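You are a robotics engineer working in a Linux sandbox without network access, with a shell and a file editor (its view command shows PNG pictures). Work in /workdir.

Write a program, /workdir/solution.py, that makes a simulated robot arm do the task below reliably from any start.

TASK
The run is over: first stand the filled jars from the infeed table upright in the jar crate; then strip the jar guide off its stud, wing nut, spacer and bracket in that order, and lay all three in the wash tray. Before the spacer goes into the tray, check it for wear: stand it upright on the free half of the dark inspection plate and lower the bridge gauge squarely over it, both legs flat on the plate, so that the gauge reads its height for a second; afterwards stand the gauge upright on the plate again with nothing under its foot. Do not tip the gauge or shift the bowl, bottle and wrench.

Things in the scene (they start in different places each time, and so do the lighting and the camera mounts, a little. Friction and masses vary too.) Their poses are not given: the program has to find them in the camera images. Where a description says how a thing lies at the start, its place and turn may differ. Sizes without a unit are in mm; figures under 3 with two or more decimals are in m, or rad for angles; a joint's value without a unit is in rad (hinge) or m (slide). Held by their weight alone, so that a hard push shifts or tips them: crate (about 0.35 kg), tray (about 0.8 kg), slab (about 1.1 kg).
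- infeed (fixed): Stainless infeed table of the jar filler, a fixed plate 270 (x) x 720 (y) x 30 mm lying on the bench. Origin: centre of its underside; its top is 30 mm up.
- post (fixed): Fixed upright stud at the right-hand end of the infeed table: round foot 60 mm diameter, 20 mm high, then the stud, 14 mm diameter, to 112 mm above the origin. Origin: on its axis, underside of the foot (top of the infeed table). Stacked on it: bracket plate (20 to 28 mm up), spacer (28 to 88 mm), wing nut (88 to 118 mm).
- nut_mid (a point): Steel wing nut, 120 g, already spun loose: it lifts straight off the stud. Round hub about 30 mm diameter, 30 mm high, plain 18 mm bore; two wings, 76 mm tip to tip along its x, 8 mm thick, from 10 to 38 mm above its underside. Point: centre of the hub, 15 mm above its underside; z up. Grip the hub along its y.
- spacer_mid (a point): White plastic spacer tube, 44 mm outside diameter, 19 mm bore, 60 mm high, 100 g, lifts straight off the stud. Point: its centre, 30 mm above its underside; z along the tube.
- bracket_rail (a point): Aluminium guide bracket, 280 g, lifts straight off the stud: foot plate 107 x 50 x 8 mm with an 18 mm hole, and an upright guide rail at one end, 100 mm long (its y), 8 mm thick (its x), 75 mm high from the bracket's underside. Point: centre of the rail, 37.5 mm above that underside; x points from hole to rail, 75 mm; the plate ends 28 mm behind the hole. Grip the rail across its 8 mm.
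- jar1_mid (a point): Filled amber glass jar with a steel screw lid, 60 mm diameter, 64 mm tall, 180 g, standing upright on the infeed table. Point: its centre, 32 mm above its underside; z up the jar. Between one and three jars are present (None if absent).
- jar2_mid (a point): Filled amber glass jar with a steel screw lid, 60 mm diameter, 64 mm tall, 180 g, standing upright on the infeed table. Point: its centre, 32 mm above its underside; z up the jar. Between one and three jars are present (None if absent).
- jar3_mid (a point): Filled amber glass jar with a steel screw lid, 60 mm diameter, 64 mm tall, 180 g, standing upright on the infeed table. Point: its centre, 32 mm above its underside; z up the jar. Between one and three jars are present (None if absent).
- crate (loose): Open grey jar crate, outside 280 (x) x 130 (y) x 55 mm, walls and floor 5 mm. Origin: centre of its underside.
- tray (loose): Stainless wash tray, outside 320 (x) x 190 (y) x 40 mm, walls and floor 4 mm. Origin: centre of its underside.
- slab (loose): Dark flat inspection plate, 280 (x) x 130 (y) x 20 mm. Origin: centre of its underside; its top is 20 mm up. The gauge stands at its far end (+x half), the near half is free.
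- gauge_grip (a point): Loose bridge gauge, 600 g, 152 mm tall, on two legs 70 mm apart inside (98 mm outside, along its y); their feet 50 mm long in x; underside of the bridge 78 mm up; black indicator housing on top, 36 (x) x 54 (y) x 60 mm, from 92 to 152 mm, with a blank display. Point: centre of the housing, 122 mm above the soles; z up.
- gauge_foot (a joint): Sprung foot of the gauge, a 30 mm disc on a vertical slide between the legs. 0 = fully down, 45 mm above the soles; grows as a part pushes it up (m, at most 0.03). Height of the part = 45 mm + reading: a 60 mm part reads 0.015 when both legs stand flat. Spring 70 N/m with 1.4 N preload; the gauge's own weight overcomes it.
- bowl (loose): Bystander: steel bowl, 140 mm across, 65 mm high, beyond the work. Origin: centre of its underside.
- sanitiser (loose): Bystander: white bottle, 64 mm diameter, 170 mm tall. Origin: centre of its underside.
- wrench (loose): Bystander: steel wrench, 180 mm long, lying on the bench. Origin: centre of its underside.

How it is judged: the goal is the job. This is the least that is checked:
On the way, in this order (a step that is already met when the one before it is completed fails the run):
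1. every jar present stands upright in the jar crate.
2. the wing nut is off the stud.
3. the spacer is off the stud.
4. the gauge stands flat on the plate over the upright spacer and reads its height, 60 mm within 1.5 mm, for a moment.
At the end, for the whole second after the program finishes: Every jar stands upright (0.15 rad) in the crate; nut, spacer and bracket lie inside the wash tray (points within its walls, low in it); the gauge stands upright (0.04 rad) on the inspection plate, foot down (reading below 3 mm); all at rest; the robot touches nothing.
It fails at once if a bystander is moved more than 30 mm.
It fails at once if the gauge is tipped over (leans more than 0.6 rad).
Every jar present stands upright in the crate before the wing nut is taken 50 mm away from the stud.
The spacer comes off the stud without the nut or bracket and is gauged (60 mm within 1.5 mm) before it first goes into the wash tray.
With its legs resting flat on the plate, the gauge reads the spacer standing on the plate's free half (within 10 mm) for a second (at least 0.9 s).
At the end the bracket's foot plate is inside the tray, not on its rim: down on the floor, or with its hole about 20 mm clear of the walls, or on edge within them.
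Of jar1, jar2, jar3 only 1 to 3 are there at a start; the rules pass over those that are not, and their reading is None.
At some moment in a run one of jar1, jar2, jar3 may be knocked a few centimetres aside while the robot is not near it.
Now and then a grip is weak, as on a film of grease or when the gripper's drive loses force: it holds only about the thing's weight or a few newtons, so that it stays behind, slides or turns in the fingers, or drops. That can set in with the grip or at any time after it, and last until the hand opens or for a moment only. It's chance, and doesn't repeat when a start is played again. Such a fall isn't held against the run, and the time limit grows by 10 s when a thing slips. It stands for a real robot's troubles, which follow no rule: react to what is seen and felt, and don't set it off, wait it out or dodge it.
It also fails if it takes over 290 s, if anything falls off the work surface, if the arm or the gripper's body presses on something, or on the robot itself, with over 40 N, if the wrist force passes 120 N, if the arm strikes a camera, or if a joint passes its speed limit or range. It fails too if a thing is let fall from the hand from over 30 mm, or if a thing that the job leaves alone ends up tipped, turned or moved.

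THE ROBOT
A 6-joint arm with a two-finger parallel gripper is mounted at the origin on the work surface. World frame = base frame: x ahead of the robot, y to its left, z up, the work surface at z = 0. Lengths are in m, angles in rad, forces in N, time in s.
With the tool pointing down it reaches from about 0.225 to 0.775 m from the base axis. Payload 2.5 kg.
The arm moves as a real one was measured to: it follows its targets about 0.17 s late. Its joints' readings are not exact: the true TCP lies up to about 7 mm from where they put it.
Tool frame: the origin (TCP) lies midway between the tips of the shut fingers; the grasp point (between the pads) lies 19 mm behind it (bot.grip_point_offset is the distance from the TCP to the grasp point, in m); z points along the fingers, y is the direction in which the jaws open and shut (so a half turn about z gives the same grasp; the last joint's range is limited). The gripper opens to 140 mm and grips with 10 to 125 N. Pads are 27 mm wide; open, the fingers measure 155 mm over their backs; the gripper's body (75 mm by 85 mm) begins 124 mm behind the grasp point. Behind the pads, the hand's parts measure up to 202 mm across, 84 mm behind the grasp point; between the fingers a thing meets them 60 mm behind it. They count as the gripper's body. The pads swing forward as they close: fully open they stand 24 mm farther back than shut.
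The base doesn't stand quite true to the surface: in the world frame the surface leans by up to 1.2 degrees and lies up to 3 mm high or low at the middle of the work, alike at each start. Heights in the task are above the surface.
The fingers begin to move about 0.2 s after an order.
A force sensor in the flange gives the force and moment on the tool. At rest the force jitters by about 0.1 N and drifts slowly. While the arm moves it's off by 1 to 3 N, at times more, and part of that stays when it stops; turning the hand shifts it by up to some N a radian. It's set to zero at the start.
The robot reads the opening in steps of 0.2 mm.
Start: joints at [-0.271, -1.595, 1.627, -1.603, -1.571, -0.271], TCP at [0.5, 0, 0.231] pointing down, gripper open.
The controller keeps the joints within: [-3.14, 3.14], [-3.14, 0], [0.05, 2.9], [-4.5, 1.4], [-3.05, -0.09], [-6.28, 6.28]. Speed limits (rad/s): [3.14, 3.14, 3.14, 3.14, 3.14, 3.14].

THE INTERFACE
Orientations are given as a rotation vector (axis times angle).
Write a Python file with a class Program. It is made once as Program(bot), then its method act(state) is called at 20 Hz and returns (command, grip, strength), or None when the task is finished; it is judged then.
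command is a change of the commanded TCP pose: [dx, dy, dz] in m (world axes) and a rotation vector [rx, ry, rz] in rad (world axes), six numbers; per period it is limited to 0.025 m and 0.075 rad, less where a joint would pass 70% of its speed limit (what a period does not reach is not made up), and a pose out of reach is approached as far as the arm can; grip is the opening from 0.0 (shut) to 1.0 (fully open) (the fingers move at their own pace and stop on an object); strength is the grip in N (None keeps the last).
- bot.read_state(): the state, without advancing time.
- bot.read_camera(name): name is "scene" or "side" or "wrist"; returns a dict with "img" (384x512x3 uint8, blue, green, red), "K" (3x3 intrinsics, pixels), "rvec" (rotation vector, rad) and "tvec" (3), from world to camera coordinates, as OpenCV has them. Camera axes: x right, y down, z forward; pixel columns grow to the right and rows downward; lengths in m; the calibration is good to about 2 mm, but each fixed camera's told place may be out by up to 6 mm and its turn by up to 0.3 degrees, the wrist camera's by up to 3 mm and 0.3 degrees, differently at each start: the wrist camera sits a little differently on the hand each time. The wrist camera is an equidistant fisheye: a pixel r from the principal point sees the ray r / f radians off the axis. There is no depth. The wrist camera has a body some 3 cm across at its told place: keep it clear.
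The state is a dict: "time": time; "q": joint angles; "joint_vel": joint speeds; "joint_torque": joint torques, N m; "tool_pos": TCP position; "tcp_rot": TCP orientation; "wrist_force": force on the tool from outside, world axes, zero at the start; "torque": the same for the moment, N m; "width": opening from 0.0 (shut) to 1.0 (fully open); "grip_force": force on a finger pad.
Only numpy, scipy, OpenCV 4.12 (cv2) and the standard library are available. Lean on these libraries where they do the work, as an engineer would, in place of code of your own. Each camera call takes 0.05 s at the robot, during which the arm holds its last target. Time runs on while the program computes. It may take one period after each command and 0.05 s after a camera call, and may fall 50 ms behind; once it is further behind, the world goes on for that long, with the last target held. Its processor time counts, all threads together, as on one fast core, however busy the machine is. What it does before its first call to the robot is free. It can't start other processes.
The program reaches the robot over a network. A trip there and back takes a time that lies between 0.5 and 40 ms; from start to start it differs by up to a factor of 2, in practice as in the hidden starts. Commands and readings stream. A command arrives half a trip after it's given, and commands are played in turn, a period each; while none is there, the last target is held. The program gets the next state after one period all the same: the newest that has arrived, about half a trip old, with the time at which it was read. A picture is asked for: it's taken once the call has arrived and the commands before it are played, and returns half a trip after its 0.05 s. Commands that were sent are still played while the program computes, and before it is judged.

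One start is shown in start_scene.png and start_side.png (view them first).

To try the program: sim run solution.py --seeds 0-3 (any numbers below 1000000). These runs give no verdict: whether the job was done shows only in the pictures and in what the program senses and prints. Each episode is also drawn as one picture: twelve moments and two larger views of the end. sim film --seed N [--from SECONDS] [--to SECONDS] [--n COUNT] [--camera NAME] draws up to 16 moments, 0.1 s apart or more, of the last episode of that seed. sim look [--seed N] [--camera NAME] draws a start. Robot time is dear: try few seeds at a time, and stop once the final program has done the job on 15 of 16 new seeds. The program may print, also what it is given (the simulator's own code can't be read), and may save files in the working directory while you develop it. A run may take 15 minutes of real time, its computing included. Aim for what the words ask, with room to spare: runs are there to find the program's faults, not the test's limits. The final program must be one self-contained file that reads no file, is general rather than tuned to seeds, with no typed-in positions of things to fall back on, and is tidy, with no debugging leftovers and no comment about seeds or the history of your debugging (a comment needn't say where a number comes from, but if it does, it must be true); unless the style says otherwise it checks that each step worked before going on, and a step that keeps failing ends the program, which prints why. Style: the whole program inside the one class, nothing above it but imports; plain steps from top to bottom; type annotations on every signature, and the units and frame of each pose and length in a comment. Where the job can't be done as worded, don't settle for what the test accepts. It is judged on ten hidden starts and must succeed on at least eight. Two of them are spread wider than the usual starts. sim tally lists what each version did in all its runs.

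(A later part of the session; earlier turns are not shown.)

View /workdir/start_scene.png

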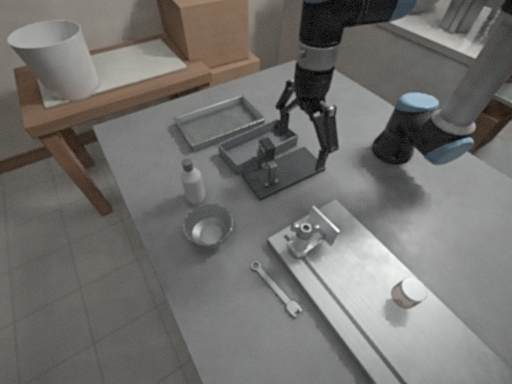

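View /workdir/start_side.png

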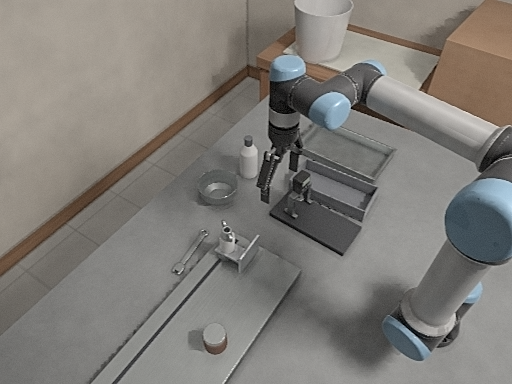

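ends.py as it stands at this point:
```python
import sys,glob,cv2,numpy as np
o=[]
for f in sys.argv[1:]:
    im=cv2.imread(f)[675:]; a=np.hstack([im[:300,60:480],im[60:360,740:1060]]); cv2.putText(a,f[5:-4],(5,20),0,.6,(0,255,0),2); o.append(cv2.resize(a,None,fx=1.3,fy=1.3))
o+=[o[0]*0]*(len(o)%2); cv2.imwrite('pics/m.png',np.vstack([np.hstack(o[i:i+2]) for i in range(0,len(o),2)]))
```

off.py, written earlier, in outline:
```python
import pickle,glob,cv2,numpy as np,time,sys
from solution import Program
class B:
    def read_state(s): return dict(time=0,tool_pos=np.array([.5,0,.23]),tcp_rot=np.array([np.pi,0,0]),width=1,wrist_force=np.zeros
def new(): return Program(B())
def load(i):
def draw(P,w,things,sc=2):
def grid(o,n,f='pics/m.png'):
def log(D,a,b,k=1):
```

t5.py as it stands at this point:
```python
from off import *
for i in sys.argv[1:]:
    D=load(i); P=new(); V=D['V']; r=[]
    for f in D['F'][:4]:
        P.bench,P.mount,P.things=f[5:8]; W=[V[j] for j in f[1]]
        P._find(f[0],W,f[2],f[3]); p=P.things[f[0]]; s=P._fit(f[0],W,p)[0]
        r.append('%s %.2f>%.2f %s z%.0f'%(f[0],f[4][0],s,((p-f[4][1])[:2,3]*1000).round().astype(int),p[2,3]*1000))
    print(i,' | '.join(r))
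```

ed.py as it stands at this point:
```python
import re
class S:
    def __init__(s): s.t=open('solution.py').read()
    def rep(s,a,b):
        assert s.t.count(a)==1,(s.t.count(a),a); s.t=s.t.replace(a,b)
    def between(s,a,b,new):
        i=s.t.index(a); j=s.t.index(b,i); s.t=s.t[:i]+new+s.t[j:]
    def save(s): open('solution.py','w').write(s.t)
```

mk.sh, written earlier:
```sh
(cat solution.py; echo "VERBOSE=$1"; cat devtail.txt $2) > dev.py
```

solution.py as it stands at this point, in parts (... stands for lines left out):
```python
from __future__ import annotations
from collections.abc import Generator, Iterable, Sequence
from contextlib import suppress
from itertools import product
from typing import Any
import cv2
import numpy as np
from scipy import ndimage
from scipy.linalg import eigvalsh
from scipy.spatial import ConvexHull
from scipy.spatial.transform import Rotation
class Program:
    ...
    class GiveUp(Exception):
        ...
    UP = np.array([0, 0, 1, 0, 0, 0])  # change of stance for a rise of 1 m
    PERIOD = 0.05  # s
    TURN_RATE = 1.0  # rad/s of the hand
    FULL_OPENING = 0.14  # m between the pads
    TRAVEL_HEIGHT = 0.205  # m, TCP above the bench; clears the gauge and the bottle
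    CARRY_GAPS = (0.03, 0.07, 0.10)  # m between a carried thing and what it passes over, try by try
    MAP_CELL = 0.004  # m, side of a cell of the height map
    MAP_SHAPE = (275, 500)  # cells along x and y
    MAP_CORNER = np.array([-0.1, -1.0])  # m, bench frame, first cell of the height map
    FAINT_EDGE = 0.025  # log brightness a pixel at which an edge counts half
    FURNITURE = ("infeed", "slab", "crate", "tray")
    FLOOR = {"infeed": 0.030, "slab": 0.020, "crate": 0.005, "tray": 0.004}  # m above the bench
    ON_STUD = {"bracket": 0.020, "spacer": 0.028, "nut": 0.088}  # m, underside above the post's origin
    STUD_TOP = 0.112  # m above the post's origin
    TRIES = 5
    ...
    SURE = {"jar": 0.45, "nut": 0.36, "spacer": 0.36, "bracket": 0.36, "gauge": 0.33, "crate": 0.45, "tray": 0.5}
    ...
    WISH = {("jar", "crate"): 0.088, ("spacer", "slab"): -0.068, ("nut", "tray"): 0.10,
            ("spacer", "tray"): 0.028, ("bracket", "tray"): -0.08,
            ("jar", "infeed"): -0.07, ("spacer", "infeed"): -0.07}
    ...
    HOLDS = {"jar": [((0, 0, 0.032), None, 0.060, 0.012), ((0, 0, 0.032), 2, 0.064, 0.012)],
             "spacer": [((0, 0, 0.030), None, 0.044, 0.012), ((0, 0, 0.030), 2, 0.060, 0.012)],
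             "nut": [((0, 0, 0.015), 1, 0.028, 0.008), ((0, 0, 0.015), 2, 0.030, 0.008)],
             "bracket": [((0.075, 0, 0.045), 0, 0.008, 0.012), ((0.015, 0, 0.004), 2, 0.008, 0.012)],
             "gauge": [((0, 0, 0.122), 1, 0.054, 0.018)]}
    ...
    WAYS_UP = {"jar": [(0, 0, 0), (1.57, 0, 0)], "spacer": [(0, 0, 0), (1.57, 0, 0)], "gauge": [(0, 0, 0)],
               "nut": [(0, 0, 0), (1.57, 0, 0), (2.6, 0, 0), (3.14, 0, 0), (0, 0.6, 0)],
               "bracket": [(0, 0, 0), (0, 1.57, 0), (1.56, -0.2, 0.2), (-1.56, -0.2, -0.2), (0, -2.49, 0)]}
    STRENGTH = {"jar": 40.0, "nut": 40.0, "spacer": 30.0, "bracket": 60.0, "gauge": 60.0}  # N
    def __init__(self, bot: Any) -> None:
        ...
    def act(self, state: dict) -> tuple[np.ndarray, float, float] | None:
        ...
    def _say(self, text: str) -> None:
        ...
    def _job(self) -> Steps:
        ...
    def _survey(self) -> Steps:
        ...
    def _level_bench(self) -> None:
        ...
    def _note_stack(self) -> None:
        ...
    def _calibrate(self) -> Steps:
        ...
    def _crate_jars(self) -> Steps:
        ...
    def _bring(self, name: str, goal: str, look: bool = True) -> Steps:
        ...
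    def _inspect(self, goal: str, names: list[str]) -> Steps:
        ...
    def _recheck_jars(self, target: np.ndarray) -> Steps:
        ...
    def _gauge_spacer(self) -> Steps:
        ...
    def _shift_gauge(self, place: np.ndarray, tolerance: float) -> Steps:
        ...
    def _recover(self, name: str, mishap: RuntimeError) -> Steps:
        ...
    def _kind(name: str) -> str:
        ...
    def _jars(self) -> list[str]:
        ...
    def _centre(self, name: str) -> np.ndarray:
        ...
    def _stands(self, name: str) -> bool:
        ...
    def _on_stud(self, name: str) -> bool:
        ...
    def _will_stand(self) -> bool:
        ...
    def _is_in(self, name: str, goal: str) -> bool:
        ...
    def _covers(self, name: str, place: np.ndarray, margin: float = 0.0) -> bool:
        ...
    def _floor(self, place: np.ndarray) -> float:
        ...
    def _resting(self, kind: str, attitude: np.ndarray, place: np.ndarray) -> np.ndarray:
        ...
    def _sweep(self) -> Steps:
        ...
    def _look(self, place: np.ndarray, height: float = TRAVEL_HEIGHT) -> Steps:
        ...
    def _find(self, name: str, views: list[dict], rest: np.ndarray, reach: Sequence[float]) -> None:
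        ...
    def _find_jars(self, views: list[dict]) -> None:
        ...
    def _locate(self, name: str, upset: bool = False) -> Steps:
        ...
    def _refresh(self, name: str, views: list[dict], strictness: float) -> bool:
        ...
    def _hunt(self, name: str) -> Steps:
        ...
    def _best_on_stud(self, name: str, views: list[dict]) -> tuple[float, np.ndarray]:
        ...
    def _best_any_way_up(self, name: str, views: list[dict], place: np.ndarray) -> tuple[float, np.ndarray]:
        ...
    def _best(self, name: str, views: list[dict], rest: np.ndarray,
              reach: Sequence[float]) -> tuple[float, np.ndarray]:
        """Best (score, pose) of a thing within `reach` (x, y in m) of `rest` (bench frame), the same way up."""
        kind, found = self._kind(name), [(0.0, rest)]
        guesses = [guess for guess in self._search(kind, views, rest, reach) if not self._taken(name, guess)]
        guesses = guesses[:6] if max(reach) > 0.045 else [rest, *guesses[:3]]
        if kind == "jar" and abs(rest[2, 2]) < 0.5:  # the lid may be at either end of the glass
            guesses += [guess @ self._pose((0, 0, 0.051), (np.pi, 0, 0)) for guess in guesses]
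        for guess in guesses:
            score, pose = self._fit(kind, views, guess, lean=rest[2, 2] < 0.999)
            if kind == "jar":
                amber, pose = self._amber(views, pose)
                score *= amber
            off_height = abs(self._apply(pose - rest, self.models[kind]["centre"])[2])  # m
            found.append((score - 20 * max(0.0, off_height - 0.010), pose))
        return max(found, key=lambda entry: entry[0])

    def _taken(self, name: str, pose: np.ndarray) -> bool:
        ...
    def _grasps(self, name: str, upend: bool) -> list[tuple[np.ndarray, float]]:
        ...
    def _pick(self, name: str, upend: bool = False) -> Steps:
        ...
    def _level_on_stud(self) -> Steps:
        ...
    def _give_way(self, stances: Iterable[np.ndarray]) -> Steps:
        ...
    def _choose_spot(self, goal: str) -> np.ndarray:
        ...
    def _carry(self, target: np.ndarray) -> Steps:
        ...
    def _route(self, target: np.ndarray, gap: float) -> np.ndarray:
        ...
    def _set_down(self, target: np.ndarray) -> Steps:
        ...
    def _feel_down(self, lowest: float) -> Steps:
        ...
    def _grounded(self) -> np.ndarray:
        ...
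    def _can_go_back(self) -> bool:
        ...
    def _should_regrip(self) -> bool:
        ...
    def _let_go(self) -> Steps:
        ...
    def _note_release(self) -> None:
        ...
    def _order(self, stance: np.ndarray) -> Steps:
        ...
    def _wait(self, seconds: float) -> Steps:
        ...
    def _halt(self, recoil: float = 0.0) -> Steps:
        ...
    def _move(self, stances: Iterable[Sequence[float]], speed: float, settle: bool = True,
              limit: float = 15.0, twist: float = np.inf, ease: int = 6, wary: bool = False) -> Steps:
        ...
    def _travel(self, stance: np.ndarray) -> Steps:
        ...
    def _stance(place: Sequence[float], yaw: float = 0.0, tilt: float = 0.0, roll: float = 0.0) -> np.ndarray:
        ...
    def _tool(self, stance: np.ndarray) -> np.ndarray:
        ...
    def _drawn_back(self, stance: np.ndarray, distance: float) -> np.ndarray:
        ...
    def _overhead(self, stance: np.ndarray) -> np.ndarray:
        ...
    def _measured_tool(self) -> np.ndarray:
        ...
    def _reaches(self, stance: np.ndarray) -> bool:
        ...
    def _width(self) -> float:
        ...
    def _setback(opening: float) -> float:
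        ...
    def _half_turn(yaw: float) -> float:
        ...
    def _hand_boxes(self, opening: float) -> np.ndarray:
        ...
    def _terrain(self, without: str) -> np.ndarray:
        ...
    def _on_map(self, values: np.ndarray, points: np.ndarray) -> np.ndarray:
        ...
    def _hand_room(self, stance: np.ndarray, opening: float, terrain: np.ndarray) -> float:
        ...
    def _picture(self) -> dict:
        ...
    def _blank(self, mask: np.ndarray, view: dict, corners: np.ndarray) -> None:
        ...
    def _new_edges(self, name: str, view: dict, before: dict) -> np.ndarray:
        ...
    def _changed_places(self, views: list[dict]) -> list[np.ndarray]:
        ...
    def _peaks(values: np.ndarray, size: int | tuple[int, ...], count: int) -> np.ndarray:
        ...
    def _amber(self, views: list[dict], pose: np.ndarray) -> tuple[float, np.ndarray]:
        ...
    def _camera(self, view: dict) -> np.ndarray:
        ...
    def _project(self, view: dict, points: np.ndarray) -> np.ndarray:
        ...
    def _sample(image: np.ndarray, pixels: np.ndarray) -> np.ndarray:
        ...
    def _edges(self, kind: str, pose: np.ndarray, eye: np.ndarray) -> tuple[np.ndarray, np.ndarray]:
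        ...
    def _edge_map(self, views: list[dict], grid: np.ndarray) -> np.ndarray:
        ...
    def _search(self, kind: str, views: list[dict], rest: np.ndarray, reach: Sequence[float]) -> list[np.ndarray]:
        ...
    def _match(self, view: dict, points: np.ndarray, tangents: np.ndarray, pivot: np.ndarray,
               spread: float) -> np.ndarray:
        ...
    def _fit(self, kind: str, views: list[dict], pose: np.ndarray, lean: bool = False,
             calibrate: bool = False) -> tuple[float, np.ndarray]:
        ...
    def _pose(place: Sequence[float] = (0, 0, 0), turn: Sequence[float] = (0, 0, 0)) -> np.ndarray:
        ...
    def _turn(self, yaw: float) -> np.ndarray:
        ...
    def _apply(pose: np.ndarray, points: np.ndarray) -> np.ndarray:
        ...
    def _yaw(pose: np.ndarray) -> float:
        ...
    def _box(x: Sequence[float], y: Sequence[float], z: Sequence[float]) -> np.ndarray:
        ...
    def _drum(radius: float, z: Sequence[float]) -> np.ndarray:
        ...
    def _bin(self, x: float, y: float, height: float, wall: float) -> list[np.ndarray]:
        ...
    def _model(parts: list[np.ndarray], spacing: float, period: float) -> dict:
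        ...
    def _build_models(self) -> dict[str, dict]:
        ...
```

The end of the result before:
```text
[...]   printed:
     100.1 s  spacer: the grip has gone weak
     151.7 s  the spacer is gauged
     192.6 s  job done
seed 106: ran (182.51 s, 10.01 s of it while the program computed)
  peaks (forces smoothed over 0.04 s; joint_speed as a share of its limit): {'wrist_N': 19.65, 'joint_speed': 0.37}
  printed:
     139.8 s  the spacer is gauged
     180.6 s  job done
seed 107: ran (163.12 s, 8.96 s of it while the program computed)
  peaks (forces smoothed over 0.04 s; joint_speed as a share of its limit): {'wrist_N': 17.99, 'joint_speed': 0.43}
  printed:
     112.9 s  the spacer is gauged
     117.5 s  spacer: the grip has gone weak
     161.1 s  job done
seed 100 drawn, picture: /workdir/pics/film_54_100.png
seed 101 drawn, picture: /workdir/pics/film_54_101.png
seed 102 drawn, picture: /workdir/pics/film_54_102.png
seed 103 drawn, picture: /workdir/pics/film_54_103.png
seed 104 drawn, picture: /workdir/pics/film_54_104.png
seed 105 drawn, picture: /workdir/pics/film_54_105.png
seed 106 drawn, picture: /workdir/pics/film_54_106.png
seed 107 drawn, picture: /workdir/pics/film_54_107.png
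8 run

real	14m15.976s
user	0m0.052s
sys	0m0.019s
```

```bash
cd /workdir; python3 ends.py pics/film_54_*.png; sim film --seed 104 --from 134.5 --to 139 --n 16 --camera wrist; ls -t pics | head -2; sim tally | tail -4
```

View /workdir/pics/m.png

```text
picture: /workdir/pics/part_1_104.png
part_1_104.png
m.png
version 9, devA.py: 2 runs, on seeds 4-5; peak wrist force 25 N, highest fall 99 mm, largest shift of a thing to be left alone 0 mm
version 10, devB.py: 2 runs, on seeds 4-5; peak wrist force 70 N, highest fall 60 mm, largest shift of a thing to be left alone 45 mm
version 11, dev.py: 8 runs, on seeds 8,12-18; peak wrist force 38 N, highest fall 0 mm, largest shift of a thing to be left alone 0 mm
version 12, solution.py as it stands: 8 runs, on seeds 100-107; peak wrist force 27 N, highest fall 0 mm, largest shift of a thing to be left alone 0 mm
```

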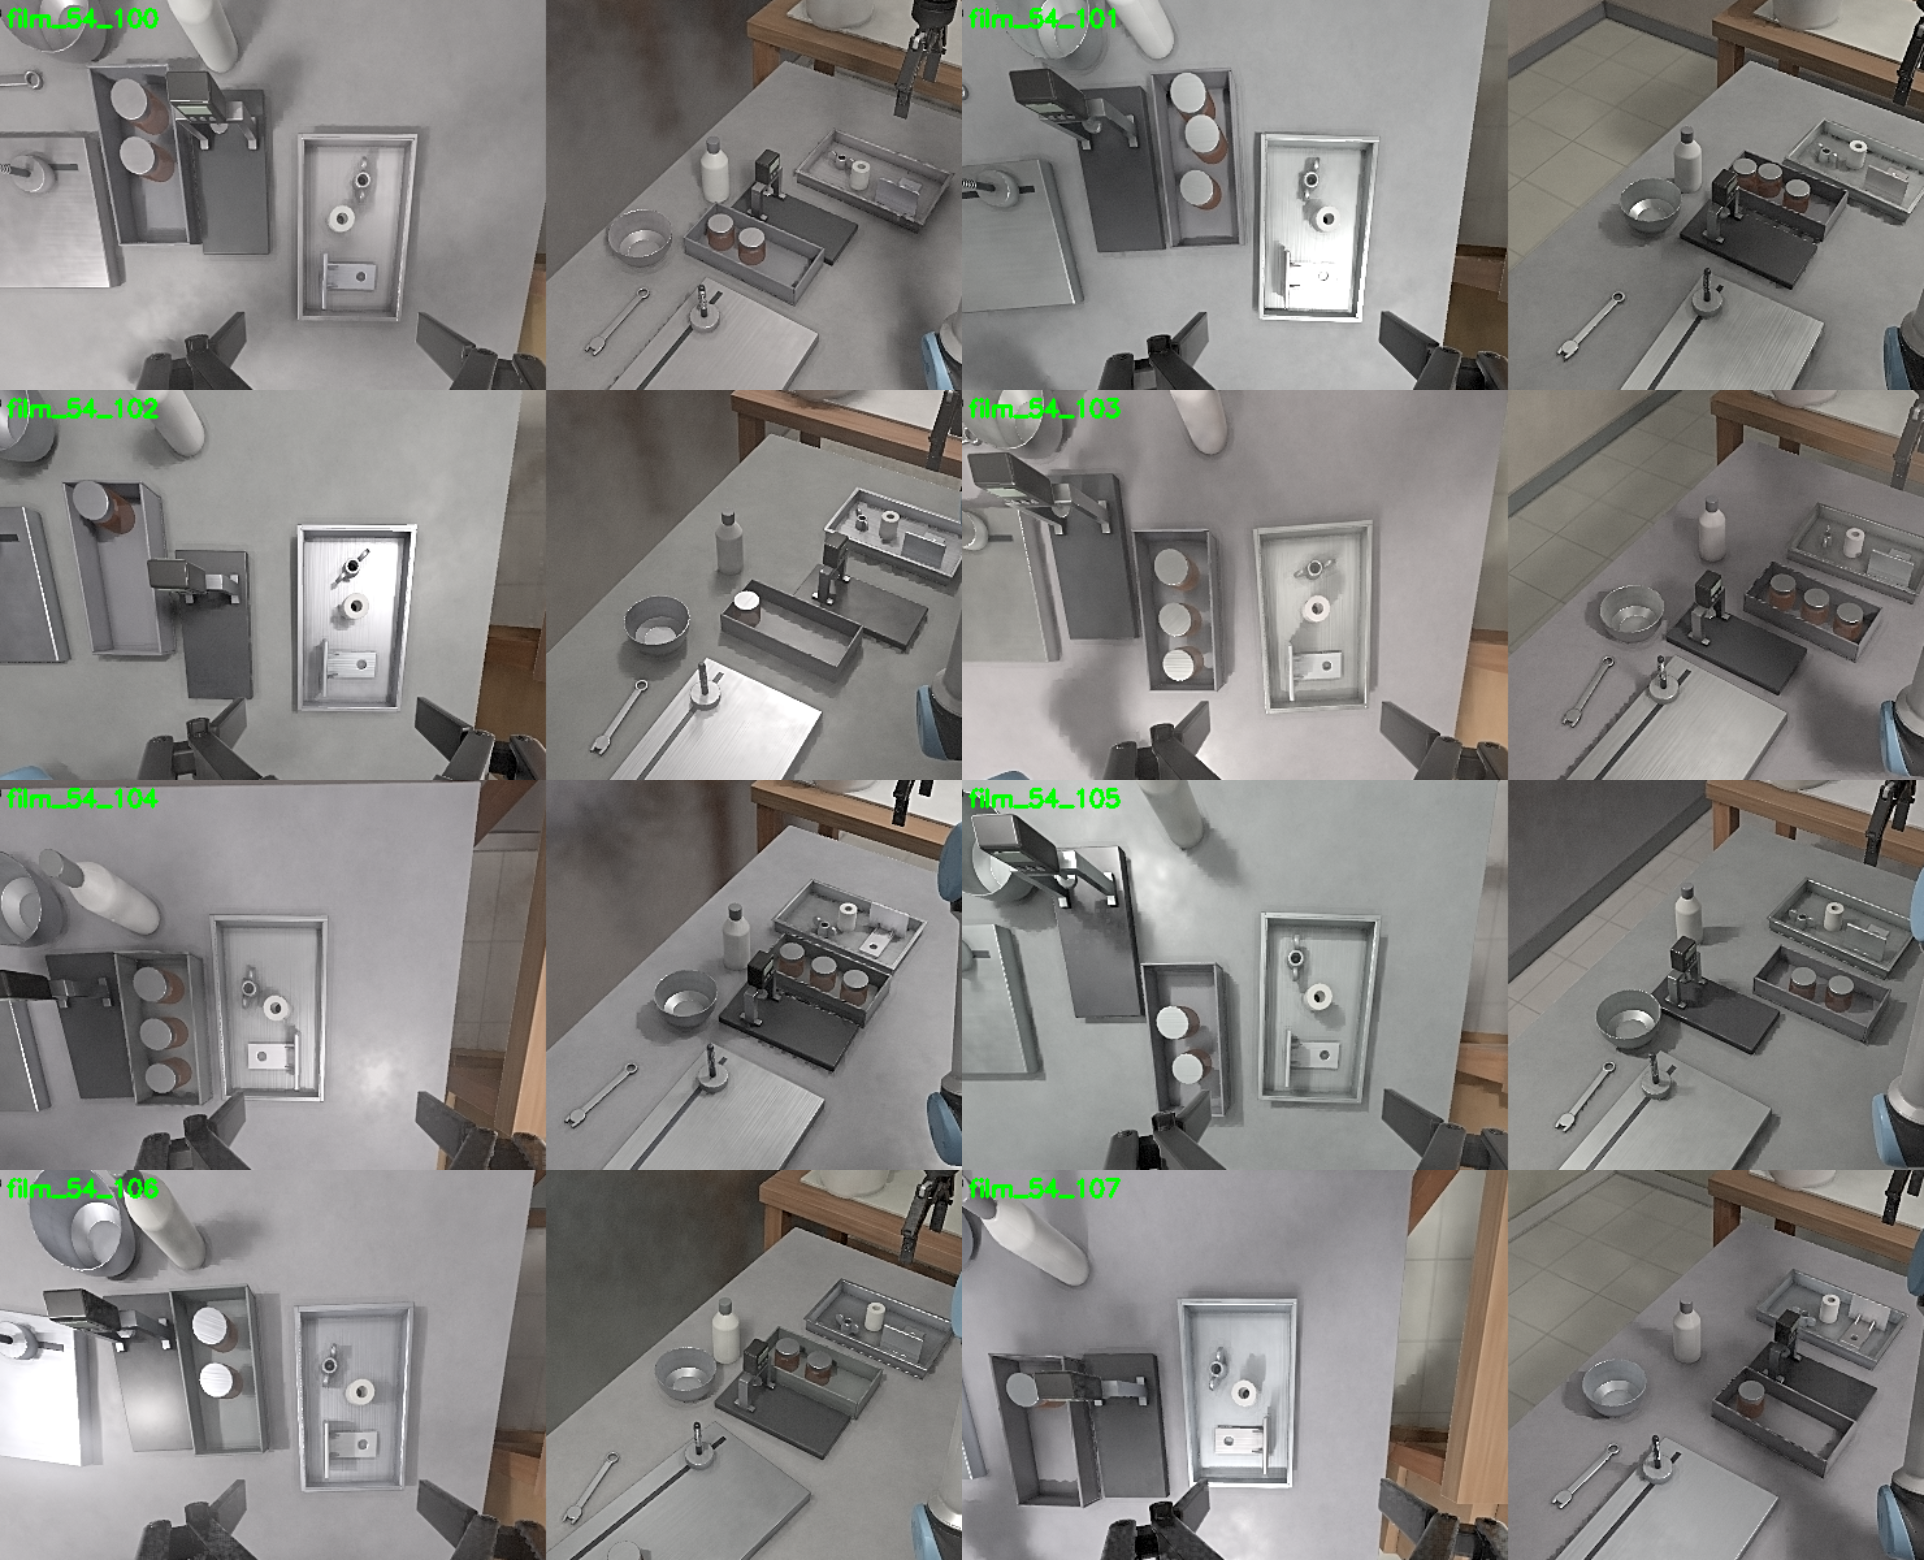

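View /workdir/pics/film_54_106.png

View /workdir/pics/part_1_104.png

```bash
cd /workdir; cat > x4.txt <<'E'
    def _job(s):
        yield from s._survey()
        yield from s._look(s._apply(s.things["infeed"], (0, -0.08, 0)), 0.3)
        s.H=[s.bot.read_camera(n) for n in ('scene','side')]
E
sh mk.sh 1 x4.txt; sim run dev.py --seeds 106 | cut -c1-100; cat > t5.py <<'E'
from off import *
import os
D=load(max(glob.glob('d/r_*'),key=os.path.getmtime)[4:-4]); grid([D['V'][i]['raw'] for i in (0,4,5,6,7,8)]+[h['img'] for h in D['H']],4)
E
python3 t5.py
```

View /workdir/pics/m.png

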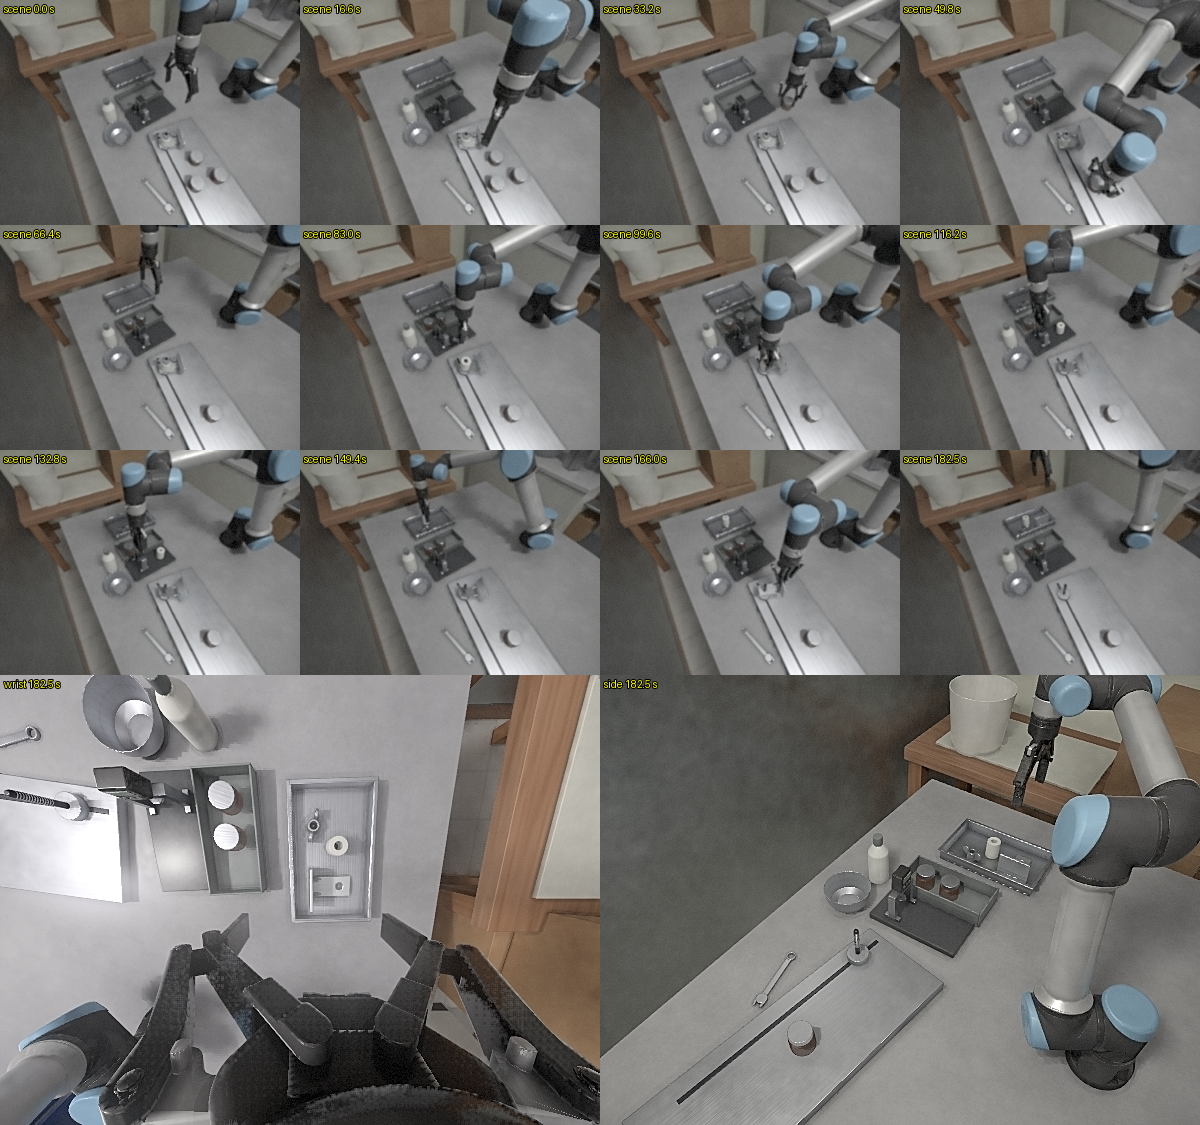

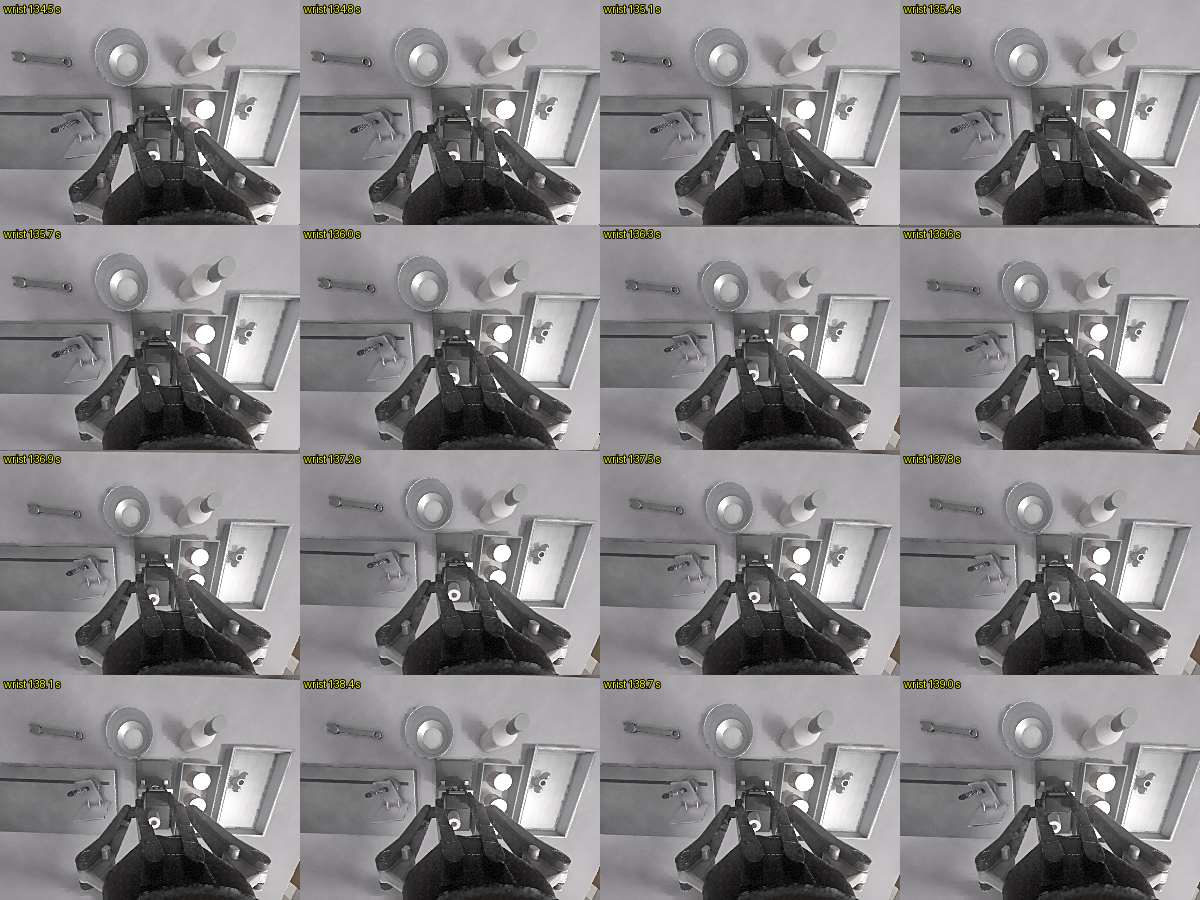

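```text
seed 106: ran (19.18 s, 6.01 s of it while the program computed)
  peaks (forces smoothed over 0.04 s; joint_speed as a share of its limit): {'wrist_N': 1.52, 'joint
  printed:
    id 25384584
       9.7 s  best infeed 0.68 [583.7 386.7  -1.8] yaw -0.14 d [ 83.7 -13.3  -1.8]
       9.7 s  best tray 0.62 [ 518.4 -487.     5.2] yaw 0.02 d [  -1.6 -237.     5.2]
       9.7 s  best crate 0.57 [ 567.5 -250.2    3.3] yaw 0.05 d [47.5 -0.2  3.3]
       9.7 s  best slab 0.70 [ 569.7 -110.9    2.5] yaw 0.04 d [ 49.7 139.1   2.5]
       9.7 s  best gauge 0.49 [ 631.6 -107.4   21.7] yaw 0.09 d [-8.   0.6  1.7]
       9.7 s  best nut 0.53 [625.5 111.1 120.1] yaw -0.44 d [ 77.8 -18.1   2.1]
       9.7 s  best bracket 0.49 [627.7 111.   50.6] yaw 2.79 d [ 2.2 -0.1 -1.5]
       9.7 s  best jar1 0.71 [621.4 335.3  30.3] yaw -0.07 d [ 37.6 -51.4   0.3]
       9.7 s  best jar2 0.69 [549.5 250.5  30.2] yaw -0.01 d [ -34.2 -136.1    0.2]
       9.7 s  best jar3 0.36 [515.2 361.2  30.9] yaw -0.10 d [-68.5 -25.5   0.9]
      17.7 s  job done
seed 106 drawn, picture: /workdir/pics/film_55_106.png
1 run
```

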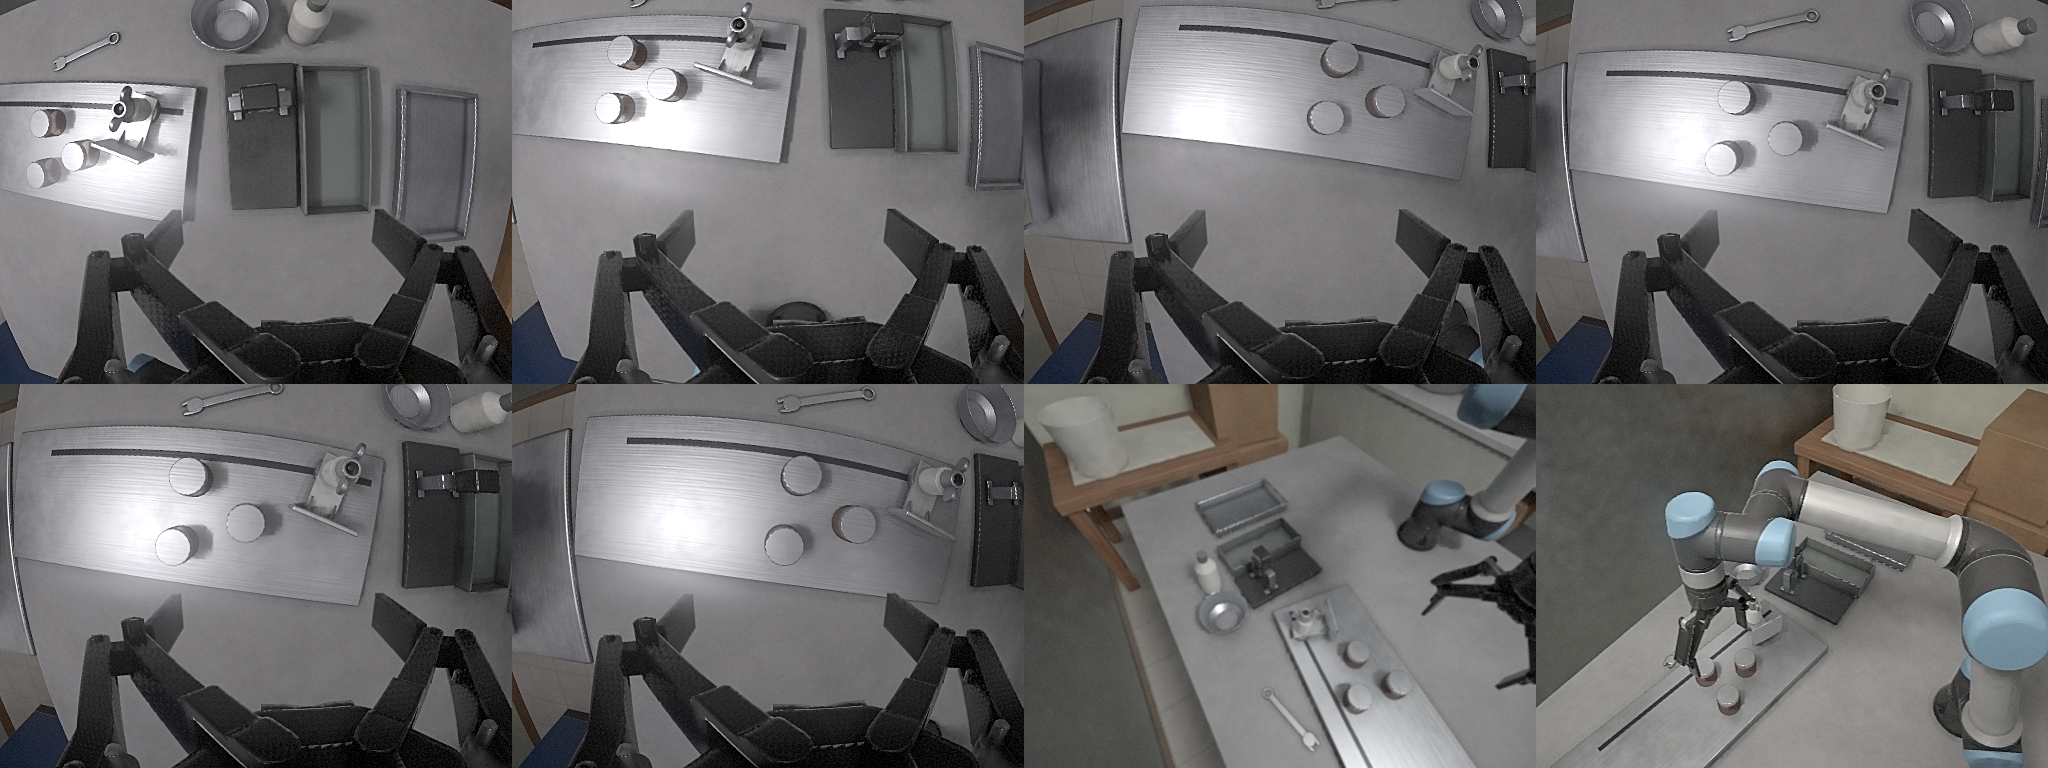

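```bash
cd /workdir; cat > t5.py <<'E'
from off import *
class Q(Program):
    def _amber(s,v,p):
        s.a,q=super()._amber(v,p); return 1.0,q
for i in sys.argv[1:]:
    D=load(i[4:-4]); P=Q(B()); V=D['V']; r=[]
    for f in D['F']:
        if 'jar' in f[0] and f[3][1]>.3:
            P.bench,P.mount,P.things=f[5:8]; W=[V[j] for j in f[1]]
            s,p=P._best(f[0],W,f[2],f[3]); P._amber(W,p); r.append('%d:%.2f(a%.1f)'%(len(W),s,P.a))
            if '25384584' in i: s,p=P._best(f[0],V[7:9],f[2],f[3]); P._amber(V[7:9],p); r.append('L:%.2f(a%.1f)'%(s,P.a))
    print(i[4:-4],*r)
E
export OMP_NUM_THREADS=1; ls d/r_25* d/r_22* d/r_2006* d/r_19* d/r_18* | xargs -n3 -P4 python3 t5.py
```

```text
20061476 4:0.76(a1.0) 4:0.73(a1.0) 4:0.69(a1.0)
20061506 4:0.74(a1.0) 4:0.74(a1.0) 4:0.67(a1.0)
20061597
19355571 4:0.71(a1.0) 4:0.23(a0.3) 2:0.26(a0.3)
19355621 4:0.68(a1.0) 4:0.26(a0.5) 2:0.33(a0.4)
20061415 4:0.67(a0.9) 4:0.67(a0.9) 4:0.59(a0.7)
18561300 4:0.71(a1.0) 4:0.23(a0.3)
19355330 4:0.72(a1.0) 4:0.72(a1.0) 4:0.32(a0.3) 2:0.31(a0.3)
19355474 4:0.76(a1.0) 4:0.76(a1.0) 4:0.76(a1.0)
18561194 4:0.74(a1.0) 4:0.71(a1.0) 4:0.71(a1.0)
18561198 4:0.68(a1.0) 4:0.26(a0.5) 2:0.33(a0.4)
18561237 4:0.72(a1.0) 4:0.70(a1.0) 4:0.26(a0.4) 2:0.25(a0.4)
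22430975 4:0.75(a1.0) 4:0.74(a1.0) 4:0.26(a0.5) 2:0.32(a0.3)
22431054 4:0.73(a1.0) 4:0.70(a1.0) 4:0.69(a1.0)
22431067 4:0.62(a1.0) 4:0.28(a0.3) 2:0.32(a0.3)
22431147 4:0.76(a1.0) 4:0.75(a1.0) 4:0.72(a1.0)
22797857 4:0.76(a1.0) 4:0.27(a0.4) 2:0.34(a0.4)
22802179 4:0.74(a1.0) 4:0.70(a1.0) 4:0.23(a0.4) 2:0.28(a0.3)
22861768 4:0.69(a1.0) 4:0.68(a1.0) 4:0.58(a1.0)
22880131 4:0.71(a1.0) 4:0.57(a1.0) 4:0.32(a0.3) 2:0.34(a0.3)
25384584 4:0.71(a1.0) L:0.79(a1.0) 4:0.70(a1.0) L:0.79(a1.0) 4:0.62(a0.6) L:0.69(a0.3)
```

```bash
cd /workdir; python3 - <<'E'
from ed import S
s=S()
s.rep('''                score *= amber
''','''                if abs(rest[2, 2]) < 0.5:  # a lying jar's outline is too plain to go by alone
                    score *= amber
''')
s.save()
E
cat > t5.py <<'E'
from off import *
r=[]
for i in glob.glob('d/r_*'):
    D=load(i[4:-4]); P=new(); V=D['V']
    for f in D['F']:
        if 'jar' in f[0] and f[4][0]>.5 and abs(f[4][1][2,2])>.9:
            P.bench,P.mount,P.things=f[5:8]; pt=P._apply(f[4][1],[(0,0,.06)])
            c=np.mean([P._sample(V[j]['image'],P._project(V[j],pt[None]))[0,0]-np.median(V[j]['image'][::8,::8],axis=(0,1)) for j in f[1]],0); r.append(c[2]-c[:2].mean())
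print(len(r),np.sort(r)[-8:])
E
python3 t5.py; sim run solution.py --seeds 106,200-206 > f2.log; grep -v ' is at the [ts]' f2.log
```

```text
232 [0.016 0.018 0.018 0.019 0.019 0.019 0.02  0.021]
seed 106: ran (216.34 s, 10.2 s of it while the program computed)
  peaks (forces smoothed over 0.04 s; joint_speed as a share of its limit): {'wrist_N': 20.49, 'joint_speed': 0.41}
  printed:
      41.3 s  the jar3 is at the crate
      65.8 s  the jar2 is at the crate
      89.7 s  the jar1 is at the crate
     163.5 s  the spacer is gauged
     168.0 s  spacer: the grip has gone weak
     214.4 s  job done
seed 200: ran (153.96 s, 9.18 s of it while the program computed)
  peaks (forces smoothed over 0.04 s; joint_speed as a share of its limit): {'wrist_N': 27.97, 'joint_speed': 0.42}
  printed:
      39.4 s  the jar1 is at the crate
     112.0 s  the spacer is gauged
     152.0 s  job done
seed 201: ran (168.22 s, 8.62 s of it while the program computed)
  peaks (forces smoothed over 0.04 s; joint_speed as a share of its limit): {'wrist_N': 21.62, 'joint_speed': 0.44}
  printed:
      41.0 s  the jar1 is at the crate
      56.5 s  nut: the grip has gone weak
     126.6 s  the spacer is gauged
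     166.3 s  job done
seed 202: ran (184.24 s, 9.58 s of it while the program computed)
  peaks (forces smoothed over 0.04 s; joint_speed as a share of its limit): {'wrist_N': 19.93, 'joint_speed': 0.37}
  printed:
      38.5 s  the jar1 is at the crate
      45.6 s  jar2: the grip has gone weak
      70.7 s  the jar2 is at the crate
     144.6 s  the spacer is gauged
     182.2 s  job done
seed 203: ran (208.89 s, 10.15 s of it while the program computed)
  peaks (forces smoothed over 0.04 s; joint_speed as a share of its limit): {'wrist_N': 26.89, 'joint_speed': 0.42}
  printed:
      42.0 s  the jar1 is at the crate
      66.1 s  the jar2 is at the crate
      85.8 s  nut: the grip has gone weak
      97.4 s  nut: the grip has gone weak
     166.3 s  the spacer is gauged
     207.1 s  job done
seed 204: ran (197.78 s, 9.72 s of it while the program computed)
  peaks (forces smoothed over 0.04 s; joint_speed as a share of its limit): {'wrist_N': 27.68, 'joint_speed': 0.48}
  printed:
      27.0 s  jar1: something is in the way
      46.2 s  the jar1 is at the crate
      63.7 s  jar2: the grip has gone weak
      71.0 s  the jar2 is at the crate
      86.8 s  nut: the grip has gone weak
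     155.3 s  the spacer is gauged
     196.0 s  job done
seed 205: ran (178.64 s, 8.27 s of it while the program computed)
  peaks (forces smoothed over 0.04 s; joint_speed as a share of its limit): {'wrist_N': 15.14, 'joint_speed': 0.41}
  printed:
      28.5 s  jar1: the grip has gone weak
      40.2 s  jar1: the grip has gone weak
      61.4 s  the jar1 is at the crate
     136.1 s  the spacer is gauged
     176.7 s  job done
seed 206: ran (198.49 s, 9.82 s of it while the program computed)
  peaks (forces smoothed over 0.04 s; joint_speed as a share of its limit): {'wrist_N': 17.89, 'joint_speed': 0.42}
  printed:
      39.3 s  the jar3 is at the crate
      61.4 s  the jar2 is at the crate
      84.1 s  the jar1 is at the crate
     157.3 s  the spacer is gauged
     196.5 s  job done
seed 106 drawn, picture: /workdir/pics/film_63_106.png
seed 200 drawn, picture: /workdir/pics/film_63_200.png
seed 201 drawn, picture: /workdir/pics/film_63_201.png
seed 202 drawn, picture: /workdir/pics/film_63_202.png
seed 203 drawn, picture: /workdir/pics/film_63_203.png
seed 204 drawn, picture: /workdir/pics/film_63_204.png
seed 205 drawn, picture: /workdir/pics/film_63_205.png
seed 206 drawn, picture: /workdir/pics/film_63_206.png
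8 run
```

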